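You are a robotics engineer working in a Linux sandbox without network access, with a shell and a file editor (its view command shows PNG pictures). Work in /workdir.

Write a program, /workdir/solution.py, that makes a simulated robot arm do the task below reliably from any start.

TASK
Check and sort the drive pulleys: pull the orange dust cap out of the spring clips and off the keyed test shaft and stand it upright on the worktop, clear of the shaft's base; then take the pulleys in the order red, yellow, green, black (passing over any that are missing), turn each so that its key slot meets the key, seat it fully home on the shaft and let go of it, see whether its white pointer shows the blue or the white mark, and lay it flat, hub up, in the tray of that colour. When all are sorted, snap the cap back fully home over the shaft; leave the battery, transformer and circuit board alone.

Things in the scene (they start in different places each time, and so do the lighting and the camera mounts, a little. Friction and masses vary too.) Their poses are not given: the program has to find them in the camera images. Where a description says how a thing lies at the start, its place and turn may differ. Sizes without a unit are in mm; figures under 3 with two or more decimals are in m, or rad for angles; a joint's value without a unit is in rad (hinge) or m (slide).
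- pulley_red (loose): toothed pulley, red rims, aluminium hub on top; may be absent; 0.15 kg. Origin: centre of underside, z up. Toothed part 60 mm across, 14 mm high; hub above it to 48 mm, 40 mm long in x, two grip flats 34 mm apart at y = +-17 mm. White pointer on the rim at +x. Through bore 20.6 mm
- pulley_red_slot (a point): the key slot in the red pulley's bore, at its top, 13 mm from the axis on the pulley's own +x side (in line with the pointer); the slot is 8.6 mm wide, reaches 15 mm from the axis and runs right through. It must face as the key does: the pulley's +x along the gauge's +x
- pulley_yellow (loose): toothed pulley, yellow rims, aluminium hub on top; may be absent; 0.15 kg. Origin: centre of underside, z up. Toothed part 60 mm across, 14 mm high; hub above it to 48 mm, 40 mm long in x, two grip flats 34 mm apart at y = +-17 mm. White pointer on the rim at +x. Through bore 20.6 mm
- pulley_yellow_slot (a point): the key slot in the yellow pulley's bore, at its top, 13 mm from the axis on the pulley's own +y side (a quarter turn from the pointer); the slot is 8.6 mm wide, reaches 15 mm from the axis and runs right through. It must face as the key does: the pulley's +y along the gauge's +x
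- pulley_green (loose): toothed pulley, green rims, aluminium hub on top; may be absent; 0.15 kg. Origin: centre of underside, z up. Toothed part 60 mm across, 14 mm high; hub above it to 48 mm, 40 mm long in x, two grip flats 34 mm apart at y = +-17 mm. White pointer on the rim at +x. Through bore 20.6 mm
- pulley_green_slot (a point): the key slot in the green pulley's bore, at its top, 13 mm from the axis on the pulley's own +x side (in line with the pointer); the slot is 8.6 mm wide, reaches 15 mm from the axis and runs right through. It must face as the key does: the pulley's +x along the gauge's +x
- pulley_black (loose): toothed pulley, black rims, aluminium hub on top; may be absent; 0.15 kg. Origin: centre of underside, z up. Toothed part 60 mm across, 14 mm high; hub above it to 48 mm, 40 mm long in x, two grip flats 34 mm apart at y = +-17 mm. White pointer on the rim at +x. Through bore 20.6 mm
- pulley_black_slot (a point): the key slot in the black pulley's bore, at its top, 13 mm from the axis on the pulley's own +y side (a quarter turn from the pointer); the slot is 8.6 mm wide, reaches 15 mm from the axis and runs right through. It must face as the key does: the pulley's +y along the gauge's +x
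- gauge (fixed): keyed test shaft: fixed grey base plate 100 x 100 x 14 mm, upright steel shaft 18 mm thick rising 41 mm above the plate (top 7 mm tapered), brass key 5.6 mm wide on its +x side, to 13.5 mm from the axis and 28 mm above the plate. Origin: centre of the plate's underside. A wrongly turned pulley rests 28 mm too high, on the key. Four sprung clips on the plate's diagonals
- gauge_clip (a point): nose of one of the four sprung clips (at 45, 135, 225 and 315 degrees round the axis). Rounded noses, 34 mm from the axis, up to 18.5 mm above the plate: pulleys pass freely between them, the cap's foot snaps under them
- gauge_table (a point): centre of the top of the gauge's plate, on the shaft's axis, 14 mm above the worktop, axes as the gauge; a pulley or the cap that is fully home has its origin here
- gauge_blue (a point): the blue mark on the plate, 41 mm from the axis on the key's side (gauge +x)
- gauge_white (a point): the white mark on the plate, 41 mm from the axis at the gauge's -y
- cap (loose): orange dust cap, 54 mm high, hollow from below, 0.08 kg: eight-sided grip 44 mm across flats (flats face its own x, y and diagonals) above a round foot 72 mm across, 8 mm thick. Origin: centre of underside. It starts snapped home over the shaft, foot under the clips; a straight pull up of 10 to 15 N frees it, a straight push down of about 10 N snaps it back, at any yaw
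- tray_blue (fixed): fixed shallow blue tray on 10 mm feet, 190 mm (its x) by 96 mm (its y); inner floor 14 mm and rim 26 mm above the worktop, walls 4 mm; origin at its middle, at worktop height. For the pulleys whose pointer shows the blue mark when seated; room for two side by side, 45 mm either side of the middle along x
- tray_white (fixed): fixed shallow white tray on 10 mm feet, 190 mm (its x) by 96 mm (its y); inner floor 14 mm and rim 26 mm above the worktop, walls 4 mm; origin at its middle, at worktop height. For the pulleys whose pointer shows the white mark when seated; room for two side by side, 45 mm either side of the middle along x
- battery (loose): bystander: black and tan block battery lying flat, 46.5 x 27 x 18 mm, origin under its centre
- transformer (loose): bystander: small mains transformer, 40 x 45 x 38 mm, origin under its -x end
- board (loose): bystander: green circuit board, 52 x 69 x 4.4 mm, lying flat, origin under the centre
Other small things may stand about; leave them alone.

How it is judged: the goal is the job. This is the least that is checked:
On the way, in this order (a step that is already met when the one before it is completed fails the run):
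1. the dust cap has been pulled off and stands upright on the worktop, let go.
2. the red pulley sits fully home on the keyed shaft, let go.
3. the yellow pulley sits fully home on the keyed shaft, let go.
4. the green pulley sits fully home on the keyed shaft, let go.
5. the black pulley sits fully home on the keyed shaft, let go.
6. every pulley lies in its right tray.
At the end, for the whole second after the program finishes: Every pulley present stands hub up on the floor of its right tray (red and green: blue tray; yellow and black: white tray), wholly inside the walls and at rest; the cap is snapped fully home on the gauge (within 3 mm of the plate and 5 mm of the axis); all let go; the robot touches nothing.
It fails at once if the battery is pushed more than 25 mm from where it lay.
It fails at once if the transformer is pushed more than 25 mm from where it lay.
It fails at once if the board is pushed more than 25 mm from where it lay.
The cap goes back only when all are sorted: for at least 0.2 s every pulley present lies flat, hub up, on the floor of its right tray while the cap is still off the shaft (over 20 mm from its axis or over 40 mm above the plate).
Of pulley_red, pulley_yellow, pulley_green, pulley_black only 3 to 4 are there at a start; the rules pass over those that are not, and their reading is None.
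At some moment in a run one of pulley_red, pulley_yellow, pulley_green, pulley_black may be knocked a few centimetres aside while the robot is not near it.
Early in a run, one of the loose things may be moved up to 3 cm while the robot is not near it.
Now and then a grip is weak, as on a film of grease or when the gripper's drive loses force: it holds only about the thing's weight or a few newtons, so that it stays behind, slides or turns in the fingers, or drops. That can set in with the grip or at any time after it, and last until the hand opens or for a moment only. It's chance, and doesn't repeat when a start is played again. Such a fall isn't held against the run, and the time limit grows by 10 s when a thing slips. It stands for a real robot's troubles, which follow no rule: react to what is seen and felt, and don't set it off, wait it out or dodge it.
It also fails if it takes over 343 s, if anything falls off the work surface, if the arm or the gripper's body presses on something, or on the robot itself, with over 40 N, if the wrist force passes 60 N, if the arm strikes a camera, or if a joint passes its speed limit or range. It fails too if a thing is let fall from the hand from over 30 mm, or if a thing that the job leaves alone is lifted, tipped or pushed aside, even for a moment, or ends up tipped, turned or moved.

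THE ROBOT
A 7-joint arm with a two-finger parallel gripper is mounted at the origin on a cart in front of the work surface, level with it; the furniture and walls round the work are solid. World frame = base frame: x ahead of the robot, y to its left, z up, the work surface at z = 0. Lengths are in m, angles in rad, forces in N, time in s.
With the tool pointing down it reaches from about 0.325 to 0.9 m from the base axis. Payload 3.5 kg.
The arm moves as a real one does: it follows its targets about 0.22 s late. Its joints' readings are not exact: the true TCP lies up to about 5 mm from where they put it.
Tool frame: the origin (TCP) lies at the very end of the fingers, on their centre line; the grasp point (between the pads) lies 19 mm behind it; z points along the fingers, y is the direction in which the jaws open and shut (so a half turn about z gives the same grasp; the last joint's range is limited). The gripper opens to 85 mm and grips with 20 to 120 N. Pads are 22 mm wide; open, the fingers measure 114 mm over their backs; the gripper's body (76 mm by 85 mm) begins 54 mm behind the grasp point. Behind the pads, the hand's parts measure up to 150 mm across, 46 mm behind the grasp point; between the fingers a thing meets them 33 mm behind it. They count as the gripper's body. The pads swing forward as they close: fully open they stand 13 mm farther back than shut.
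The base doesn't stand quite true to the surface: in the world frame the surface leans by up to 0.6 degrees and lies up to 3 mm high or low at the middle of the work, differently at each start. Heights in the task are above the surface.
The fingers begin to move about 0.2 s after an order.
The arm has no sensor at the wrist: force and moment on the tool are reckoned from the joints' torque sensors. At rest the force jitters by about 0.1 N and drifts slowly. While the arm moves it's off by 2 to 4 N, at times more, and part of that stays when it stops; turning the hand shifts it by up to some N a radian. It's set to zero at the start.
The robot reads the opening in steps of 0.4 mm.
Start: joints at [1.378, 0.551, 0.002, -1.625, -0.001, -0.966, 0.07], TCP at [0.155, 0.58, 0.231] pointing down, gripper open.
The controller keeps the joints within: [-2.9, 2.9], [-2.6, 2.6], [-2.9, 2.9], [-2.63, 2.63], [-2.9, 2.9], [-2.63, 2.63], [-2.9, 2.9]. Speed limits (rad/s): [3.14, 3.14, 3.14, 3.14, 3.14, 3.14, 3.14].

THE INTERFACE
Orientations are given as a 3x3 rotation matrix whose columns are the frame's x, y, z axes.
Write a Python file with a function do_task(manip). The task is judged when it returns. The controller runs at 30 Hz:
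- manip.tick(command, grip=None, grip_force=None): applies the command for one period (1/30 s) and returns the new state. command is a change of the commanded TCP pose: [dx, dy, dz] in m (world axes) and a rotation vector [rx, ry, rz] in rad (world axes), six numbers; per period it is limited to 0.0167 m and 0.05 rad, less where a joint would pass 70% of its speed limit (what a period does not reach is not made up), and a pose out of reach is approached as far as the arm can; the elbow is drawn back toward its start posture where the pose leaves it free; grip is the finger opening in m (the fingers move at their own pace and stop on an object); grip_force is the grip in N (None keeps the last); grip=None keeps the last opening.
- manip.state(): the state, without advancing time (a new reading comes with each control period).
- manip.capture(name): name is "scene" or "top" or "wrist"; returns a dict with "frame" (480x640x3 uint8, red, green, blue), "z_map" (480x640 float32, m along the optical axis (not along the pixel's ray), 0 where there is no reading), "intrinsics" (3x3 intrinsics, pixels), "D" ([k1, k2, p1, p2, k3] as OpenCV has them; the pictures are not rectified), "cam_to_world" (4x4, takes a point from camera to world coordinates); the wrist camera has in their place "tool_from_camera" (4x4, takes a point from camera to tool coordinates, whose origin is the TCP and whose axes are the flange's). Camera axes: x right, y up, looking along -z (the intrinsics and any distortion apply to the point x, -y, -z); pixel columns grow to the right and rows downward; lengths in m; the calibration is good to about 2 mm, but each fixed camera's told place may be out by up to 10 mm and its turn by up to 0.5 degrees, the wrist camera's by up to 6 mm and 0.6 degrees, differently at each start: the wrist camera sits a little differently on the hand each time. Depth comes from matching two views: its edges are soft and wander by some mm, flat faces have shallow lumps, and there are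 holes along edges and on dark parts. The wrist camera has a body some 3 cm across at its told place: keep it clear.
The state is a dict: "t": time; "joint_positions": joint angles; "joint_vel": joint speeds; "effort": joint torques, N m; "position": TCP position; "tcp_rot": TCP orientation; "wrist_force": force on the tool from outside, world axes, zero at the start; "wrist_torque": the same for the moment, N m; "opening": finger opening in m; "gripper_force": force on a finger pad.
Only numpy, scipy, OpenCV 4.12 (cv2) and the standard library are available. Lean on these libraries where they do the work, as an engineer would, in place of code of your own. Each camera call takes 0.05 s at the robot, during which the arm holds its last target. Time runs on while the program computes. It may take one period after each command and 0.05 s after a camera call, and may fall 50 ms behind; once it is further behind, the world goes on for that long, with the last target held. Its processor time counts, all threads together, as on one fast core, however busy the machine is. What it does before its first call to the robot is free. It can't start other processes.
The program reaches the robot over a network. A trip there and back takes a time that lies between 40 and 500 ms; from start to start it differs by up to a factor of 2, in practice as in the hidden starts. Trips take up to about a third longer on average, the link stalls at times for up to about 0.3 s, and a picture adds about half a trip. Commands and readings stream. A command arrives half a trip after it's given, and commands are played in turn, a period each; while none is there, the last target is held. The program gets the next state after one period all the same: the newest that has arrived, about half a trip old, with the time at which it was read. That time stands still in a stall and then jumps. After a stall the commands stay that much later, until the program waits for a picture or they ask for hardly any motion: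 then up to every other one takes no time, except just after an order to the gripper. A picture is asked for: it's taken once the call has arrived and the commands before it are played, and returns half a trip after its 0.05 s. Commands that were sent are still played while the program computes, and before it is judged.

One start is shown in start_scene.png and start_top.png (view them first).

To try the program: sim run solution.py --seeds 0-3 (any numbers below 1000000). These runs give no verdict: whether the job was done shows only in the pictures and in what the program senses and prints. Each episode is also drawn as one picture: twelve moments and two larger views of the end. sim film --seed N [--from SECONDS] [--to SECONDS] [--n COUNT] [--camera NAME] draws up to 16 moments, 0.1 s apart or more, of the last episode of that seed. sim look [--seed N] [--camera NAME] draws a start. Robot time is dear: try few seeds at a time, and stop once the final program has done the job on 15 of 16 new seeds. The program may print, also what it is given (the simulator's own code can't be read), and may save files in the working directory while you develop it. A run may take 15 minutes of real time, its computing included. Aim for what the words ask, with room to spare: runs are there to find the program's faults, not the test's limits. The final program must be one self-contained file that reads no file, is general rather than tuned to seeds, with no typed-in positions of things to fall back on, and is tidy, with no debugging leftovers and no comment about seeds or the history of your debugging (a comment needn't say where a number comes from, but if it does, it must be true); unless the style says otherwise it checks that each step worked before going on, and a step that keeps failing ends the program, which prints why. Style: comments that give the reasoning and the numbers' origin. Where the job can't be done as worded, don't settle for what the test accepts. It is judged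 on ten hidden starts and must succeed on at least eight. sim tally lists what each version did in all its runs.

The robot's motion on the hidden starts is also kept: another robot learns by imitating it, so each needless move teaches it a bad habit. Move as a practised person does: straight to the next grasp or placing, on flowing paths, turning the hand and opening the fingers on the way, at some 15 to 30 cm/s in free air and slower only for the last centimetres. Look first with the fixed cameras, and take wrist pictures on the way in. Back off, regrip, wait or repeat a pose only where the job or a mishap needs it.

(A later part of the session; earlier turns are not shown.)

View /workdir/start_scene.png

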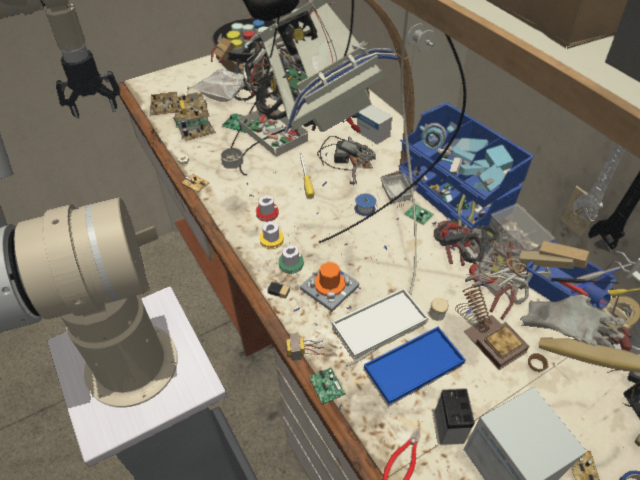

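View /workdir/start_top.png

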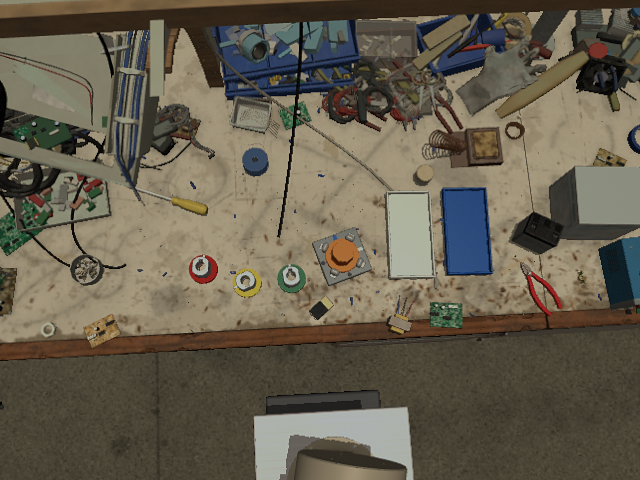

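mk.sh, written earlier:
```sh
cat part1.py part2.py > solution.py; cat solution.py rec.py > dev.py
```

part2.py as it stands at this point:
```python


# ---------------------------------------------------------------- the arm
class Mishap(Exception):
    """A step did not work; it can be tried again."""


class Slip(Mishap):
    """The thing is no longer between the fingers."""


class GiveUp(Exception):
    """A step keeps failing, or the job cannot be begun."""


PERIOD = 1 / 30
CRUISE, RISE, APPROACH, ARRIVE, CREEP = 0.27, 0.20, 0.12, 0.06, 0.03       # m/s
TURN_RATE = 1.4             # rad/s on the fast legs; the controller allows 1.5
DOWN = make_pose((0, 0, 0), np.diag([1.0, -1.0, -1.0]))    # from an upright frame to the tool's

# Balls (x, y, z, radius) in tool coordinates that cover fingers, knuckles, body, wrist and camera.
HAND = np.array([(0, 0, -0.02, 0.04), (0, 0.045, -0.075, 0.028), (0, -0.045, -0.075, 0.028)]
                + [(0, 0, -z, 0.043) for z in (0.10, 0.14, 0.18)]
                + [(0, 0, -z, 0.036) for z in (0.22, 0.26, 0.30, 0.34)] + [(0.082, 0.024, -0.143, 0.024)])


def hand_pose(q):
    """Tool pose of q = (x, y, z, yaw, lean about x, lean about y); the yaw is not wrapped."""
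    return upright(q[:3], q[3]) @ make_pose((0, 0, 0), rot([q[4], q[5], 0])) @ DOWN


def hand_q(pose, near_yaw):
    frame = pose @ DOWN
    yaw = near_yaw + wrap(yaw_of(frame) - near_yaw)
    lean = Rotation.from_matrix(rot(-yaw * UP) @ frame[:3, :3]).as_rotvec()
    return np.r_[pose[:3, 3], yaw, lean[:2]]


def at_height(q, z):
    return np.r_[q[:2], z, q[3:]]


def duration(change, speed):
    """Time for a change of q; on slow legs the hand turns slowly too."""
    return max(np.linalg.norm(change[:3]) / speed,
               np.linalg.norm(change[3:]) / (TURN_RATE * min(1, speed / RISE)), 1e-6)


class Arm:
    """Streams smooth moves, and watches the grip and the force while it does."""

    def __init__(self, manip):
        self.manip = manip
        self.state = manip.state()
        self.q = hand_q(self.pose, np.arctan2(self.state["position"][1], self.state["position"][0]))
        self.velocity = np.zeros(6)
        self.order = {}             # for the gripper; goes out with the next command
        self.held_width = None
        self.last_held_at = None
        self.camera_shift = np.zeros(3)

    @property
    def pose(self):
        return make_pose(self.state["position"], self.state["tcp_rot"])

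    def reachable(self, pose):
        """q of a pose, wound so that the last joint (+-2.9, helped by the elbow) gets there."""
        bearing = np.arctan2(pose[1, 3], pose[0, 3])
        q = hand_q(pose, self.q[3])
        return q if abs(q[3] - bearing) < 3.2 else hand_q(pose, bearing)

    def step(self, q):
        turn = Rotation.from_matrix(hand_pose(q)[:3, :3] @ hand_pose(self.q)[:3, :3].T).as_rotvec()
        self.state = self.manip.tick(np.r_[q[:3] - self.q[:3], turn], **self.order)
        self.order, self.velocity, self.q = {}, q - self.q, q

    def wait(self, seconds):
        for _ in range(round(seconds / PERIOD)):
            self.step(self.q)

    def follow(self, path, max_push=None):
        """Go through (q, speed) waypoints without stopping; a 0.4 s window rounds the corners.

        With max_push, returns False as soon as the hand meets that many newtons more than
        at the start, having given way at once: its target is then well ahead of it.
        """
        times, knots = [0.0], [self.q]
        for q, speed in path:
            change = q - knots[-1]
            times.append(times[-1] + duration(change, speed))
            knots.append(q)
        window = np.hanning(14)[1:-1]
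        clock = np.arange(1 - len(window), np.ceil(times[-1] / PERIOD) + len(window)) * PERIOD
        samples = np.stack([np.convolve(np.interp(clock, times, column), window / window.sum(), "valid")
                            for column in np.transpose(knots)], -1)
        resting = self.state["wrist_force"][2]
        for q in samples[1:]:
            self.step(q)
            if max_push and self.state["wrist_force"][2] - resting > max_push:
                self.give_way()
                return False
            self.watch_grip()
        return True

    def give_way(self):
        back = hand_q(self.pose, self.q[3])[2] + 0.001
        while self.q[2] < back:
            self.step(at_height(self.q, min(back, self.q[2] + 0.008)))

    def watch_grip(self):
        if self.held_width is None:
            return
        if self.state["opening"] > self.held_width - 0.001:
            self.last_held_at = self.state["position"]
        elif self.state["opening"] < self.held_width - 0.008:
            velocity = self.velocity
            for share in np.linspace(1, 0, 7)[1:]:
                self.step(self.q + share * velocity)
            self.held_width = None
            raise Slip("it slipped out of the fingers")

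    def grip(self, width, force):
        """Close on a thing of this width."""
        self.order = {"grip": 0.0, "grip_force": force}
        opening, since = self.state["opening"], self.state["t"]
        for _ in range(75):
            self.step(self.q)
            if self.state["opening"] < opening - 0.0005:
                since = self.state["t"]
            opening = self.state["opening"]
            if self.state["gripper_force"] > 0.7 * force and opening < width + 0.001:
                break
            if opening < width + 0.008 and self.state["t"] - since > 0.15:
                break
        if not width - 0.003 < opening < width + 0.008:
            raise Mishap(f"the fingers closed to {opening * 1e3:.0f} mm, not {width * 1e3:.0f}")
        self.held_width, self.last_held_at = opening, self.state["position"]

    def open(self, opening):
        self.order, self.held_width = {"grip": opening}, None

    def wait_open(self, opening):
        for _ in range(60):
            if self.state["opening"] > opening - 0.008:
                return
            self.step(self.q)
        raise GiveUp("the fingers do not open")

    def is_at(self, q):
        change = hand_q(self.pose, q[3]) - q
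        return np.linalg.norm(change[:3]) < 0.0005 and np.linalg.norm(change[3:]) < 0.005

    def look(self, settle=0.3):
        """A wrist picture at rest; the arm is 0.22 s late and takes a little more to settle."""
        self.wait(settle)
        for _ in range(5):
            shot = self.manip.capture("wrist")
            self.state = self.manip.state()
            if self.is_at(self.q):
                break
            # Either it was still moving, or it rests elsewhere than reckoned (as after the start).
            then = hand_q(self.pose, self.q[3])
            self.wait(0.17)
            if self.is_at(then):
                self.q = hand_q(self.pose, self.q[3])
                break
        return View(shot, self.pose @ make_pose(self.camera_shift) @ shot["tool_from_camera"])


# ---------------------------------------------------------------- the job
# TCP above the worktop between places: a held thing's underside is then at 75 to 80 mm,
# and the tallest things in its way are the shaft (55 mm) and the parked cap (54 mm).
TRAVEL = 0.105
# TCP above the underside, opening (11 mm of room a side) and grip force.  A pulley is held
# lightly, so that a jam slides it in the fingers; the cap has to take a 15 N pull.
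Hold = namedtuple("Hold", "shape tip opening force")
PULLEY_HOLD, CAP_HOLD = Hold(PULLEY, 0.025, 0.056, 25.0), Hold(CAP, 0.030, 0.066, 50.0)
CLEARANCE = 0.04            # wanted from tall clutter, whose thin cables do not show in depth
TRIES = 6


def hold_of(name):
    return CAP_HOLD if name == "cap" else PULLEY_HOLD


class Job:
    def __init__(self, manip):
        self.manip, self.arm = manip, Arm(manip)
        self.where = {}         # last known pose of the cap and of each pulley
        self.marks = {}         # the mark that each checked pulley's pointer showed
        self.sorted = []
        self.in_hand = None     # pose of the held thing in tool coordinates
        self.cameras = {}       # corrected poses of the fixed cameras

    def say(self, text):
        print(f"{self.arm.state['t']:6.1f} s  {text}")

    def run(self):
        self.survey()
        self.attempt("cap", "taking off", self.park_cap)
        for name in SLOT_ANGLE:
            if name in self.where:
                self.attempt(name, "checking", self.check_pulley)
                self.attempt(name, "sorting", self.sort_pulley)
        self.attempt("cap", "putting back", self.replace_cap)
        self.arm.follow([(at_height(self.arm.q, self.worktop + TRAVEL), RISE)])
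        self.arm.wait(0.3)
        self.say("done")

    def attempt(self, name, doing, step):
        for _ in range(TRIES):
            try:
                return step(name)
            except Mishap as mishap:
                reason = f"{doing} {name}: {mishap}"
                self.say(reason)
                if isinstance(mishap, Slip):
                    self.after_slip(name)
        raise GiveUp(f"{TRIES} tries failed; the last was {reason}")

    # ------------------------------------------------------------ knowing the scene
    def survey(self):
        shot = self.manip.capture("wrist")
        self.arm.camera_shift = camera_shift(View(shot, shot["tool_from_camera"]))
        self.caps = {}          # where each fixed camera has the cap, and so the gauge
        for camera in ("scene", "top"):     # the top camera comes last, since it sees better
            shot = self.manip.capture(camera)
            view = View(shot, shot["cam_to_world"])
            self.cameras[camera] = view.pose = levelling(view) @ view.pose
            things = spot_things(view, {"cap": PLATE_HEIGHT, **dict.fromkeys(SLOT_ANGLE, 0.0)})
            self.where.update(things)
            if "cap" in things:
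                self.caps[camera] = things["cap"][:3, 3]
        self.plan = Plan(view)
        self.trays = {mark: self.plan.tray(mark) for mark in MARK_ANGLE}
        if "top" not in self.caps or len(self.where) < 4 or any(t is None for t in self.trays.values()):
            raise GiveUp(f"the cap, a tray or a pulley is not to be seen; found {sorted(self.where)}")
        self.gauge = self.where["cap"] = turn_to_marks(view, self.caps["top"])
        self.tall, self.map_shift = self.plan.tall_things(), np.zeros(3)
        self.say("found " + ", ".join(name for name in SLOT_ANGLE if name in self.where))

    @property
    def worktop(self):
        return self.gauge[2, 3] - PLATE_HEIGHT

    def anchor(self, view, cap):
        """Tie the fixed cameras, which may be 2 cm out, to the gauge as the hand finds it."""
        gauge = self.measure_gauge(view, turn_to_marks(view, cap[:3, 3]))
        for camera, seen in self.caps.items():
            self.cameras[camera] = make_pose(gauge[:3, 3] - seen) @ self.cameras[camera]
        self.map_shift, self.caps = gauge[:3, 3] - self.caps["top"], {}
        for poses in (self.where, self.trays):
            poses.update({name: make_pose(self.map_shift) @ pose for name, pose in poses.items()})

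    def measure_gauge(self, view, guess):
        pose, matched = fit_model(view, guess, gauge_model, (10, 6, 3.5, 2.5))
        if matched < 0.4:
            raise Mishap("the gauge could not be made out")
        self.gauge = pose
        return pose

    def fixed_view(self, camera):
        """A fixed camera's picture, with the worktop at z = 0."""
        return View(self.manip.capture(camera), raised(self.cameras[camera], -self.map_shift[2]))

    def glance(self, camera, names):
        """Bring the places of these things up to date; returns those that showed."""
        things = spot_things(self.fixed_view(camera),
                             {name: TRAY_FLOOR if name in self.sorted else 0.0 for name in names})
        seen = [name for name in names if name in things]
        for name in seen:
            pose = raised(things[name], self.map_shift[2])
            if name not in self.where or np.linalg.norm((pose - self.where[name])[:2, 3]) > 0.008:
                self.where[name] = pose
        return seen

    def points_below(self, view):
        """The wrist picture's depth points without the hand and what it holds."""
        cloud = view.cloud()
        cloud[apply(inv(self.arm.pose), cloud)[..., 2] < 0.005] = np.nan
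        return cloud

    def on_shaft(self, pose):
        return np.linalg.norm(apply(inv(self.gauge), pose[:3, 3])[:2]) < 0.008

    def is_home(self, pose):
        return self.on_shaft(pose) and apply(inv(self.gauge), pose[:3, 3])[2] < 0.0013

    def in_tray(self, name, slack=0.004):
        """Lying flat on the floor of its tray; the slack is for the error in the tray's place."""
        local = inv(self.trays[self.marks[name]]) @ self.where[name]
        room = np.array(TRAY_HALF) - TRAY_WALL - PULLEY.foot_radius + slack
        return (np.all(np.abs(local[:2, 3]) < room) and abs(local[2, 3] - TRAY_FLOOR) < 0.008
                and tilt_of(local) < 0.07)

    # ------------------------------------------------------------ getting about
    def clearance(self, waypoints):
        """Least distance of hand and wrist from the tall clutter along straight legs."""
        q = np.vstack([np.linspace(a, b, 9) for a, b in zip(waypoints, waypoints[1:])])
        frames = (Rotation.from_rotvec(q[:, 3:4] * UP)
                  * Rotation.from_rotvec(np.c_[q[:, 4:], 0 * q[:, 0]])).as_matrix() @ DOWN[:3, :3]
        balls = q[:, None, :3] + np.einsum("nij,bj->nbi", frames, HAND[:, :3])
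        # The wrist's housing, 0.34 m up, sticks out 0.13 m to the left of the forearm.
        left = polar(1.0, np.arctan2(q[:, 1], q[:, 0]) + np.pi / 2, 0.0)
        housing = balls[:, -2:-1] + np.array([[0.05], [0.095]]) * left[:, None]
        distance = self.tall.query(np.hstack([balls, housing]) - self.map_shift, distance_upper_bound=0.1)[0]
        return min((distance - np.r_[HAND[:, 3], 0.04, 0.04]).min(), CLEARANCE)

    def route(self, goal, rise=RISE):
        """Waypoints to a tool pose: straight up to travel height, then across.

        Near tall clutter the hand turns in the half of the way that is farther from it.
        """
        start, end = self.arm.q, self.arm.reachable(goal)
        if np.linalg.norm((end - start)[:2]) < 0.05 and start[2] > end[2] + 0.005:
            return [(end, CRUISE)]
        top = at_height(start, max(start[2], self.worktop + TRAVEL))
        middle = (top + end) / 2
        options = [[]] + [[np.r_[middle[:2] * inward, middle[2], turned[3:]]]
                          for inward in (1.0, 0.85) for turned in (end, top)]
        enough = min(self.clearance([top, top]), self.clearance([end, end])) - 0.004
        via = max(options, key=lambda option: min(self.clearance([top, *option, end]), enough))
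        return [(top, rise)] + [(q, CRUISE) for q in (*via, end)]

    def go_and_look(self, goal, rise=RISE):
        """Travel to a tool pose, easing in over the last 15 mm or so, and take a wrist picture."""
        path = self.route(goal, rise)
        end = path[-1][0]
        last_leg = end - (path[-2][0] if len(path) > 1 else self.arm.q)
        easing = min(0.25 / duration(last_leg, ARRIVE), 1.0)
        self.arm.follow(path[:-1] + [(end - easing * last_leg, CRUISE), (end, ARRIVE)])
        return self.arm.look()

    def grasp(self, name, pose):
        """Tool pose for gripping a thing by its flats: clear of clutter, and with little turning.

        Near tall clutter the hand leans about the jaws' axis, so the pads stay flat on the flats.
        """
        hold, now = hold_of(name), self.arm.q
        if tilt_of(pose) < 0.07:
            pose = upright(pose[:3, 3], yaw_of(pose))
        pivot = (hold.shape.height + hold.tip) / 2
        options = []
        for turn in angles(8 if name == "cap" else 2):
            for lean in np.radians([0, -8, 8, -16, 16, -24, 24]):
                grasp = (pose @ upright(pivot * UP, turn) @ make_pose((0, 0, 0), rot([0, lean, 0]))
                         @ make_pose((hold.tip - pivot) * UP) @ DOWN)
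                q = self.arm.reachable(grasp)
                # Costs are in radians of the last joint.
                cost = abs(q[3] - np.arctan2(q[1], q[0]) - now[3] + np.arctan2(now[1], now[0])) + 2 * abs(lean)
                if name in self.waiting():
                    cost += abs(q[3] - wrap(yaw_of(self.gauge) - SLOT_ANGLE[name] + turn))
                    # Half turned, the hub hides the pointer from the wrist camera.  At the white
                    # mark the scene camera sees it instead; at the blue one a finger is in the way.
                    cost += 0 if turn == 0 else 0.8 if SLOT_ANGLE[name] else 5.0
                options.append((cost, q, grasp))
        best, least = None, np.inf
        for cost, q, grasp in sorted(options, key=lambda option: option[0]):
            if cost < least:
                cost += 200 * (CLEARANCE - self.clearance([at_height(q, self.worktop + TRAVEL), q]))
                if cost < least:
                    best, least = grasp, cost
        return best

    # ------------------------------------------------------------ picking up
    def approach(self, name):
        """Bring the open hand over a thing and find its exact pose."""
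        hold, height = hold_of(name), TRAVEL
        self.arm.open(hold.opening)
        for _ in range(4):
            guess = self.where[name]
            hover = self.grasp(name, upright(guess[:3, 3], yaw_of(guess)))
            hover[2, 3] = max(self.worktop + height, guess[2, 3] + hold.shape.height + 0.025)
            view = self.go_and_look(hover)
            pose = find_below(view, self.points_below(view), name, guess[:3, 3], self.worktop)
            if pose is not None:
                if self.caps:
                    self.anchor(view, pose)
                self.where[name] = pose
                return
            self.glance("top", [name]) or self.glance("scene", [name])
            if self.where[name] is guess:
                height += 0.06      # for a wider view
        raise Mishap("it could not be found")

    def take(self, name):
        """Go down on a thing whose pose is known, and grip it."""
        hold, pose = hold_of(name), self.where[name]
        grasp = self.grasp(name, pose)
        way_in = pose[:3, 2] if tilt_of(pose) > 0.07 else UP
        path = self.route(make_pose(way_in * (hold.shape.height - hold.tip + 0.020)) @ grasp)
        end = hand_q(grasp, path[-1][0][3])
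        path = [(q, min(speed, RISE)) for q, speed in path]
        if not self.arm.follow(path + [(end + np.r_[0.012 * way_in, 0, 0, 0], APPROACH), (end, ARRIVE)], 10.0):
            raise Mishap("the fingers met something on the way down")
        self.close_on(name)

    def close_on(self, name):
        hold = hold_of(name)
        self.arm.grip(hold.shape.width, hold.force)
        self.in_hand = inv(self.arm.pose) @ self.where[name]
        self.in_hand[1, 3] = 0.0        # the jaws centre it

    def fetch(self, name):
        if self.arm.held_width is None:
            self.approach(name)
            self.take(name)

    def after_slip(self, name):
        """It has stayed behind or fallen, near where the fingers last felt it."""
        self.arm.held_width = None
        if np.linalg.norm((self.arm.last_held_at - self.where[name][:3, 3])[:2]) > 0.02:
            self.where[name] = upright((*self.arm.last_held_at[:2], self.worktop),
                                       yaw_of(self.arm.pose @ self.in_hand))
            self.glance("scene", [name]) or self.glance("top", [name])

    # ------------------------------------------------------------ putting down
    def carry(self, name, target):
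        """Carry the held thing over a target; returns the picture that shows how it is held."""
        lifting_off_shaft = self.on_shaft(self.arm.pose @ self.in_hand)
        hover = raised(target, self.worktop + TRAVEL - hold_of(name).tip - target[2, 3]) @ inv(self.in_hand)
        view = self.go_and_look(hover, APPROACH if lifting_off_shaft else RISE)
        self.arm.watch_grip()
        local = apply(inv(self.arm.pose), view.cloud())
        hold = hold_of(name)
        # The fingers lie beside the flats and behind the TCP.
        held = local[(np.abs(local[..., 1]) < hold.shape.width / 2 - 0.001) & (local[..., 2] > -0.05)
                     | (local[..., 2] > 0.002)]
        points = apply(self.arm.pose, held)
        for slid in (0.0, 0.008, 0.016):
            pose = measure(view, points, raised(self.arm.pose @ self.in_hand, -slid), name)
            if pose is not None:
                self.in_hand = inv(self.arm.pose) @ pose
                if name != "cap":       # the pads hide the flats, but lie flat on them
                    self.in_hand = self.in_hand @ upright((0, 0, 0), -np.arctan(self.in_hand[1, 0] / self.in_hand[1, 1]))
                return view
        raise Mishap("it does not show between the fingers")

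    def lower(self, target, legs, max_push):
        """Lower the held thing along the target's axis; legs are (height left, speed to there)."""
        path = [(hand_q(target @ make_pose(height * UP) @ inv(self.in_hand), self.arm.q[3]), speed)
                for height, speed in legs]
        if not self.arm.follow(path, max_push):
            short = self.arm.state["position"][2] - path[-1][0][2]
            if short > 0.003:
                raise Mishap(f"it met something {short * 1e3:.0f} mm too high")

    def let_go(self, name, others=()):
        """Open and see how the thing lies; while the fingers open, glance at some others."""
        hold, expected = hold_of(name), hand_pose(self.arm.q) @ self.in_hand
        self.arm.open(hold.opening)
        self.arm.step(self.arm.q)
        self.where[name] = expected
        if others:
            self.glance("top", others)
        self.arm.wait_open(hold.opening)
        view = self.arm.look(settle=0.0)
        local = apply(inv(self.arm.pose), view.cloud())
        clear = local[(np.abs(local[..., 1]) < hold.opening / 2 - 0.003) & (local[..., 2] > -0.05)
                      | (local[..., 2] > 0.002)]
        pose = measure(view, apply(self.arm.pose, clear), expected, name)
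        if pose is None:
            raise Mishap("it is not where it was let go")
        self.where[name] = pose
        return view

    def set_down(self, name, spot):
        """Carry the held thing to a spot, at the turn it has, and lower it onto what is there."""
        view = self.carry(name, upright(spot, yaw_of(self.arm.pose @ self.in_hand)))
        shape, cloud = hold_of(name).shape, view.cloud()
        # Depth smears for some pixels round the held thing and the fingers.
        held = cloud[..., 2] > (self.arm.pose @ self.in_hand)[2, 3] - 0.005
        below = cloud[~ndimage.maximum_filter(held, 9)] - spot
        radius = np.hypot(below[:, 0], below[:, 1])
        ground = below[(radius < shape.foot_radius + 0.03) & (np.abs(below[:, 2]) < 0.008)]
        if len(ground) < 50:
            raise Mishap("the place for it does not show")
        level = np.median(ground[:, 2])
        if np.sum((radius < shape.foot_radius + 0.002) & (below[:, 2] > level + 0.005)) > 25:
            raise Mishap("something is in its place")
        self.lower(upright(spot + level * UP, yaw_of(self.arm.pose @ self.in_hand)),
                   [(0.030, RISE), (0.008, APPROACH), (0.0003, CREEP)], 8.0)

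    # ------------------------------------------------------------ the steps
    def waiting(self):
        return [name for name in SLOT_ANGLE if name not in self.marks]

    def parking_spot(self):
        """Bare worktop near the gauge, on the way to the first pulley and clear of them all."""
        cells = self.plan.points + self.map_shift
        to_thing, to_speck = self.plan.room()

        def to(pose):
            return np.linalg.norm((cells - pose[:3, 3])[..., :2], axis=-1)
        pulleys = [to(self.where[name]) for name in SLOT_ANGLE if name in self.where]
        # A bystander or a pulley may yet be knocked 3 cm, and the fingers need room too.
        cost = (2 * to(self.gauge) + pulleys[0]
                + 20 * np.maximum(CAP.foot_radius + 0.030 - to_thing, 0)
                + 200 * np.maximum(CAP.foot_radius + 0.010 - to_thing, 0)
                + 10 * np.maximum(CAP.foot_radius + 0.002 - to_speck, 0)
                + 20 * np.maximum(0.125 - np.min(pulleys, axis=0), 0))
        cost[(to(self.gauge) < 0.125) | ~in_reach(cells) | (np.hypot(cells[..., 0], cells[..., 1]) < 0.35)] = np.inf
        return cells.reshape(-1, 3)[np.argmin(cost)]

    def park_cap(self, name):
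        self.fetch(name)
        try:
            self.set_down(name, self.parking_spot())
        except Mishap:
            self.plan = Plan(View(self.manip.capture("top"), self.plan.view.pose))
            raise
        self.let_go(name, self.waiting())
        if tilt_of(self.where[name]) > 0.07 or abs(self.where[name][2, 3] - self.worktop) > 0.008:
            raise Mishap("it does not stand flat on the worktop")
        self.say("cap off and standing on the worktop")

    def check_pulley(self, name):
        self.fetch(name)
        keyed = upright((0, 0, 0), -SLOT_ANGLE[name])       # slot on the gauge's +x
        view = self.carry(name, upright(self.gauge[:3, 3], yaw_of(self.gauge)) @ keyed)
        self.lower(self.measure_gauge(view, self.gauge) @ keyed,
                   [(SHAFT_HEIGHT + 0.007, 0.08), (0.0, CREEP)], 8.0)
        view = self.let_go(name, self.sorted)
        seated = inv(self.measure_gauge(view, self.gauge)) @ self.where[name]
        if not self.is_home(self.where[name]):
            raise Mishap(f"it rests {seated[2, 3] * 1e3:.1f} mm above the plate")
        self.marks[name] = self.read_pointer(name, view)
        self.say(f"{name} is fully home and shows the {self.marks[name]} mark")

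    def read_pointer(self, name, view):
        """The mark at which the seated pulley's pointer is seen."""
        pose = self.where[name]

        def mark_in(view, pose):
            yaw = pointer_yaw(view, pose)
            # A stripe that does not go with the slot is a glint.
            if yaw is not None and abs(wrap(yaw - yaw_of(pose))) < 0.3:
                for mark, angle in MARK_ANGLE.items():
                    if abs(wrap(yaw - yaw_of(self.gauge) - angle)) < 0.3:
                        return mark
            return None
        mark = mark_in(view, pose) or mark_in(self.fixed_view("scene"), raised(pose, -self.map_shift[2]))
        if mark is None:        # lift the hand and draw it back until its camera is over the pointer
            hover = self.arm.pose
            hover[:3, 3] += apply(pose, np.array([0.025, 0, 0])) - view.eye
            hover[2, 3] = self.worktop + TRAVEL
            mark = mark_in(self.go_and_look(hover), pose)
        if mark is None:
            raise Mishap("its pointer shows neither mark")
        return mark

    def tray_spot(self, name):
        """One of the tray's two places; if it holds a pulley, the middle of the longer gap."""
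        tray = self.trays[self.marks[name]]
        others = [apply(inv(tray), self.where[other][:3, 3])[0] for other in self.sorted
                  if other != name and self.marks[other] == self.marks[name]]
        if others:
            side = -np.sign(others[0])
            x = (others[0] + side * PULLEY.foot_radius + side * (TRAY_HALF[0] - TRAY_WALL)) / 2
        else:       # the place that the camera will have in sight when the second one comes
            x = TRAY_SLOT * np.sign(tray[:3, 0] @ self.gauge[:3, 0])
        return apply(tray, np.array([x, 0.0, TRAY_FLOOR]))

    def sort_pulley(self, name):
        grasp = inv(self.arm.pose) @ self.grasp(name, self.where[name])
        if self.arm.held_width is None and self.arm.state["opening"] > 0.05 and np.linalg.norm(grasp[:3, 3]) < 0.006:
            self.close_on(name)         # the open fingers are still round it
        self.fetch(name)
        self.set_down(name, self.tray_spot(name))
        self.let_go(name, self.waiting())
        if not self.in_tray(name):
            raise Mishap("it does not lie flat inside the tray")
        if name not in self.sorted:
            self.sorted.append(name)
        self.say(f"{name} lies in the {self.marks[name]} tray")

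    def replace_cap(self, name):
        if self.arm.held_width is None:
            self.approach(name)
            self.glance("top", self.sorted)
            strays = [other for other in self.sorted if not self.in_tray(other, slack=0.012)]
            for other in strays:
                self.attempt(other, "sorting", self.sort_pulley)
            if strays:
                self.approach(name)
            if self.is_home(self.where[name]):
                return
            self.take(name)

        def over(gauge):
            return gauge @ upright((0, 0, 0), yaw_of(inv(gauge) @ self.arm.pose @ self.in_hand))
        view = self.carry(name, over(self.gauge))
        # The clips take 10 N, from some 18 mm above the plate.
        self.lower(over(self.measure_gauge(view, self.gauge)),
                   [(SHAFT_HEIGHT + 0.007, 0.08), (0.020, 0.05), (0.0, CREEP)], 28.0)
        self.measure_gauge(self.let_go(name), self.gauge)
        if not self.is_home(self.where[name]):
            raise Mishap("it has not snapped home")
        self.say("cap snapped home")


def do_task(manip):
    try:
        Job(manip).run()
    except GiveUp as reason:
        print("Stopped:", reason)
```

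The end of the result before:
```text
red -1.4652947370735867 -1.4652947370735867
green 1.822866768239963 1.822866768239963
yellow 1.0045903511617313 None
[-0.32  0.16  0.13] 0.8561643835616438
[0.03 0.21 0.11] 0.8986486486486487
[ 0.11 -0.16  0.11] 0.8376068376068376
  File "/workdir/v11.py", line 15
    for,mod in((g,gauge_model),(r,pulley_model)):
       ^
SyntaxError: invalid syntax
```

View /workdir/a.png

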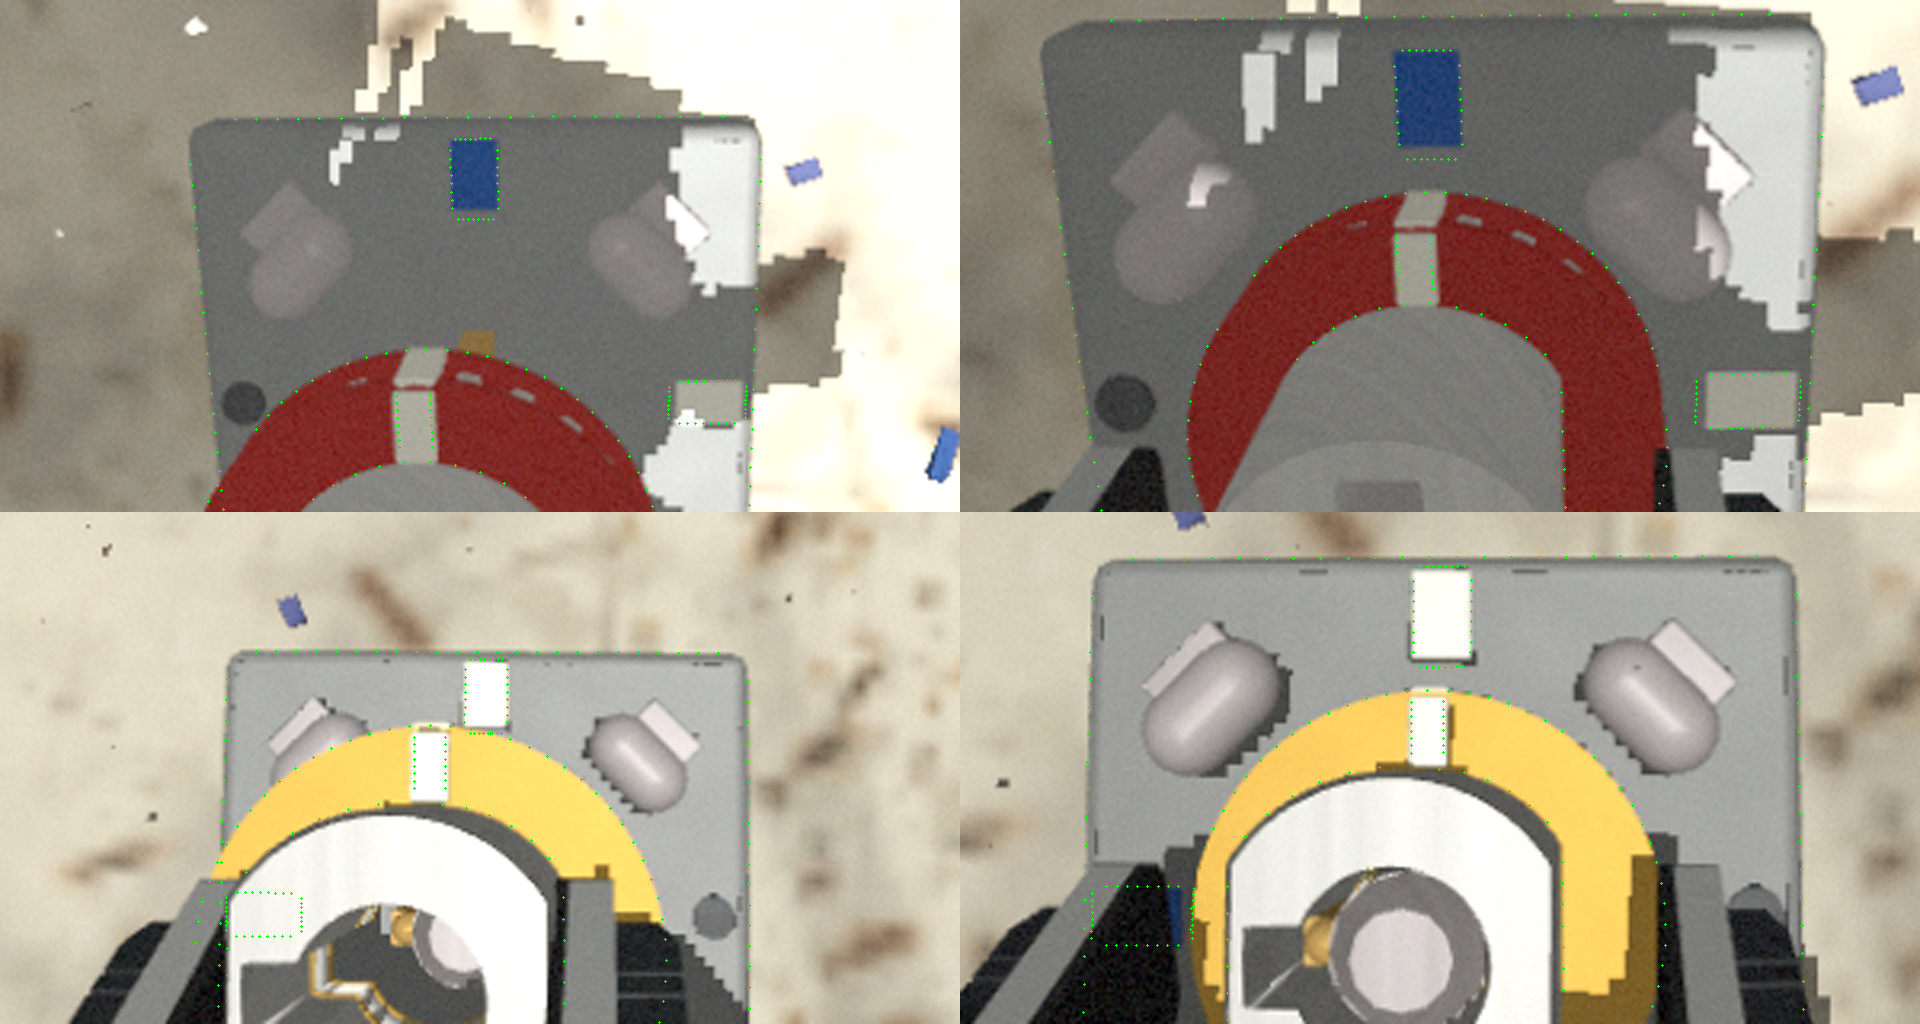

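```bash
cd /workdir; python3 - <<'E'
s=open('part2.py').read()
i=s.index("        grasp = inv(self.arm.pose) @ self.grasp(name, self.where[name])");j=s.index("        self.fetch(name)",i)
s=s[:i]+'''        # After the check the open fingers are still round it; if it had slid in them, they go lower.
        pivot = (PULLEY.height + PULLEY_HOLD.tip) / 2
        offset = apply(self.where[name], pivot * UP) - apply(self.arm.pose, (PULLEY_HOLD.tip - pivot) * UP)
        if self.arm.held_width is None and self.arm.state["opening"] > 0.05 and np.linalg.norm(offset) < 0.02:
            if np.linalg.norm(offset) > 0.004:
                self.arm.follow([(self.arm.q + np.r_[offset, 0, 0, 0], ARRIVE)])
            self.close_on(name)
'''+s[j:]
open('part2.py','w').write(s)
E
sh mk.sh; cat dev.py - > jam.py <<'E'
_lower=Job.lower;N=[0]
def lower(s,target,legs,mp):
    if legs[0][0]>.04 and mp<10:
        N[0]+=1
        if N[0]==1: target=target@upright((.007,.003,0))
        if N[0]==3: target=target@upright((0,0,0),.4)
        if N[0]==5: target=target@upright((0,.0025,0))
    return _lower(s,target,legs,mp)
Job.lower=lower
E
(sim run jam.py --seeds 4 > j.txt 2>&1 &) ; time sim run dev.py --seeds 0-2; cat j.txt
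```

```text
seed 0: ran (92.11 s, 0.24 s of it while the program computed)
  peaks (forces smoothed over 0.04 s; joint_speed as a share of its limit): {'wrist_N': 14.85, 'joint_speed': 0.49}
  printed:
       0.0 s  found red, yellow, green, black
      10.7 s  cap off and standing on the worktop
      20.6 s  red is fully home and shows the blue mark
      26.3 s  red lies in the blue tray
      38.8 s  yellow is fully home and shows the white mark
      40.3 s  sorting yellow: it slipped out of the fingers
      47.3 s  yellow lies in the white tray
      59.1 s  green is fully home and shows the blue mark
      64.1 s  green lies in the blue tray
      75.6 s  black is fully home and shows the white mark
      80.6 s  black lies in the white tray
      89.7 s  cap snapped home
      90.7 s  done
    id 2213088 shift [ 3.5 -2.3  3. ] map [-8.3  3.2  3.3]
seed 1: ran (84.85 s, 0.28 s of it while the program computed)
  peaks (forces smoothed over 0.04 s; joint_speed as a share of its limit): {'wrist_N': 22.0, 'joint_speed': 0.49}
  printed:
       0.0 s  found red, yellow, green, black
      10.2 s  cap off and standing on the worktop
      19.9 s  red is fully home and shows the blue mark
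      25.0 s  red lies in the blue tray
      35.1 s  yellow is fully home and shows the white mark
      40.5 s  yellow lies in the white tray
      52.6 s  green is fully home and shows the blue mark
      57.2 s  green lies in the blue tray
      67.2 s  black is fully home and shows the white mark
      73.0 s  black lies in the white tray
      82.4 s  cap snapped home
      83.4 s  done
    id 2269945 shift [2.7 3.6 1.8] map [  1.7 -10.5   0.9]
seed 2: ran (88.15 s, 0.18 s of it while the program computed)
  peaks (forces smoothed over 0.04 s; joint_speed as a share of its limit): {'wrist_N': 28.96, 'joint_speed': 0.48}
  printed:
       0.0 s  found red, yellow, green, black
      10.3 s  cap off and standing on the worktop
      22.5 s  red is fully home and shows the blue mark
      28.1 s  red lies in the blue tray
      40.0 s  yellow is fully home and shows the white mark
      45.2 s  yellow lies in the white tray
      56.2 s  green is fully home and shows the blue mark
      61.2 s  green lies in the blue tray
      72.1 s  black is fully home and shows the white mark
      76.9 s  black lies in the white tray
      85.7 s  cap snapped home
      86.7 s  done
    id 2032705 shift [ 4.8 -1.  -1. ] map [-12.1  -0.9   0.5]
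seed 0 drawn, picture: /workdir/pics/film_23_0.png
seed 1 drawn, picture: /workdir/pics/film_23_1.png
seed 2 drawn, picture: /workdir/pics/film_23_2.png
3 run

real	2m20.822s
user	0m0.033s
sys	0m0.004s
```

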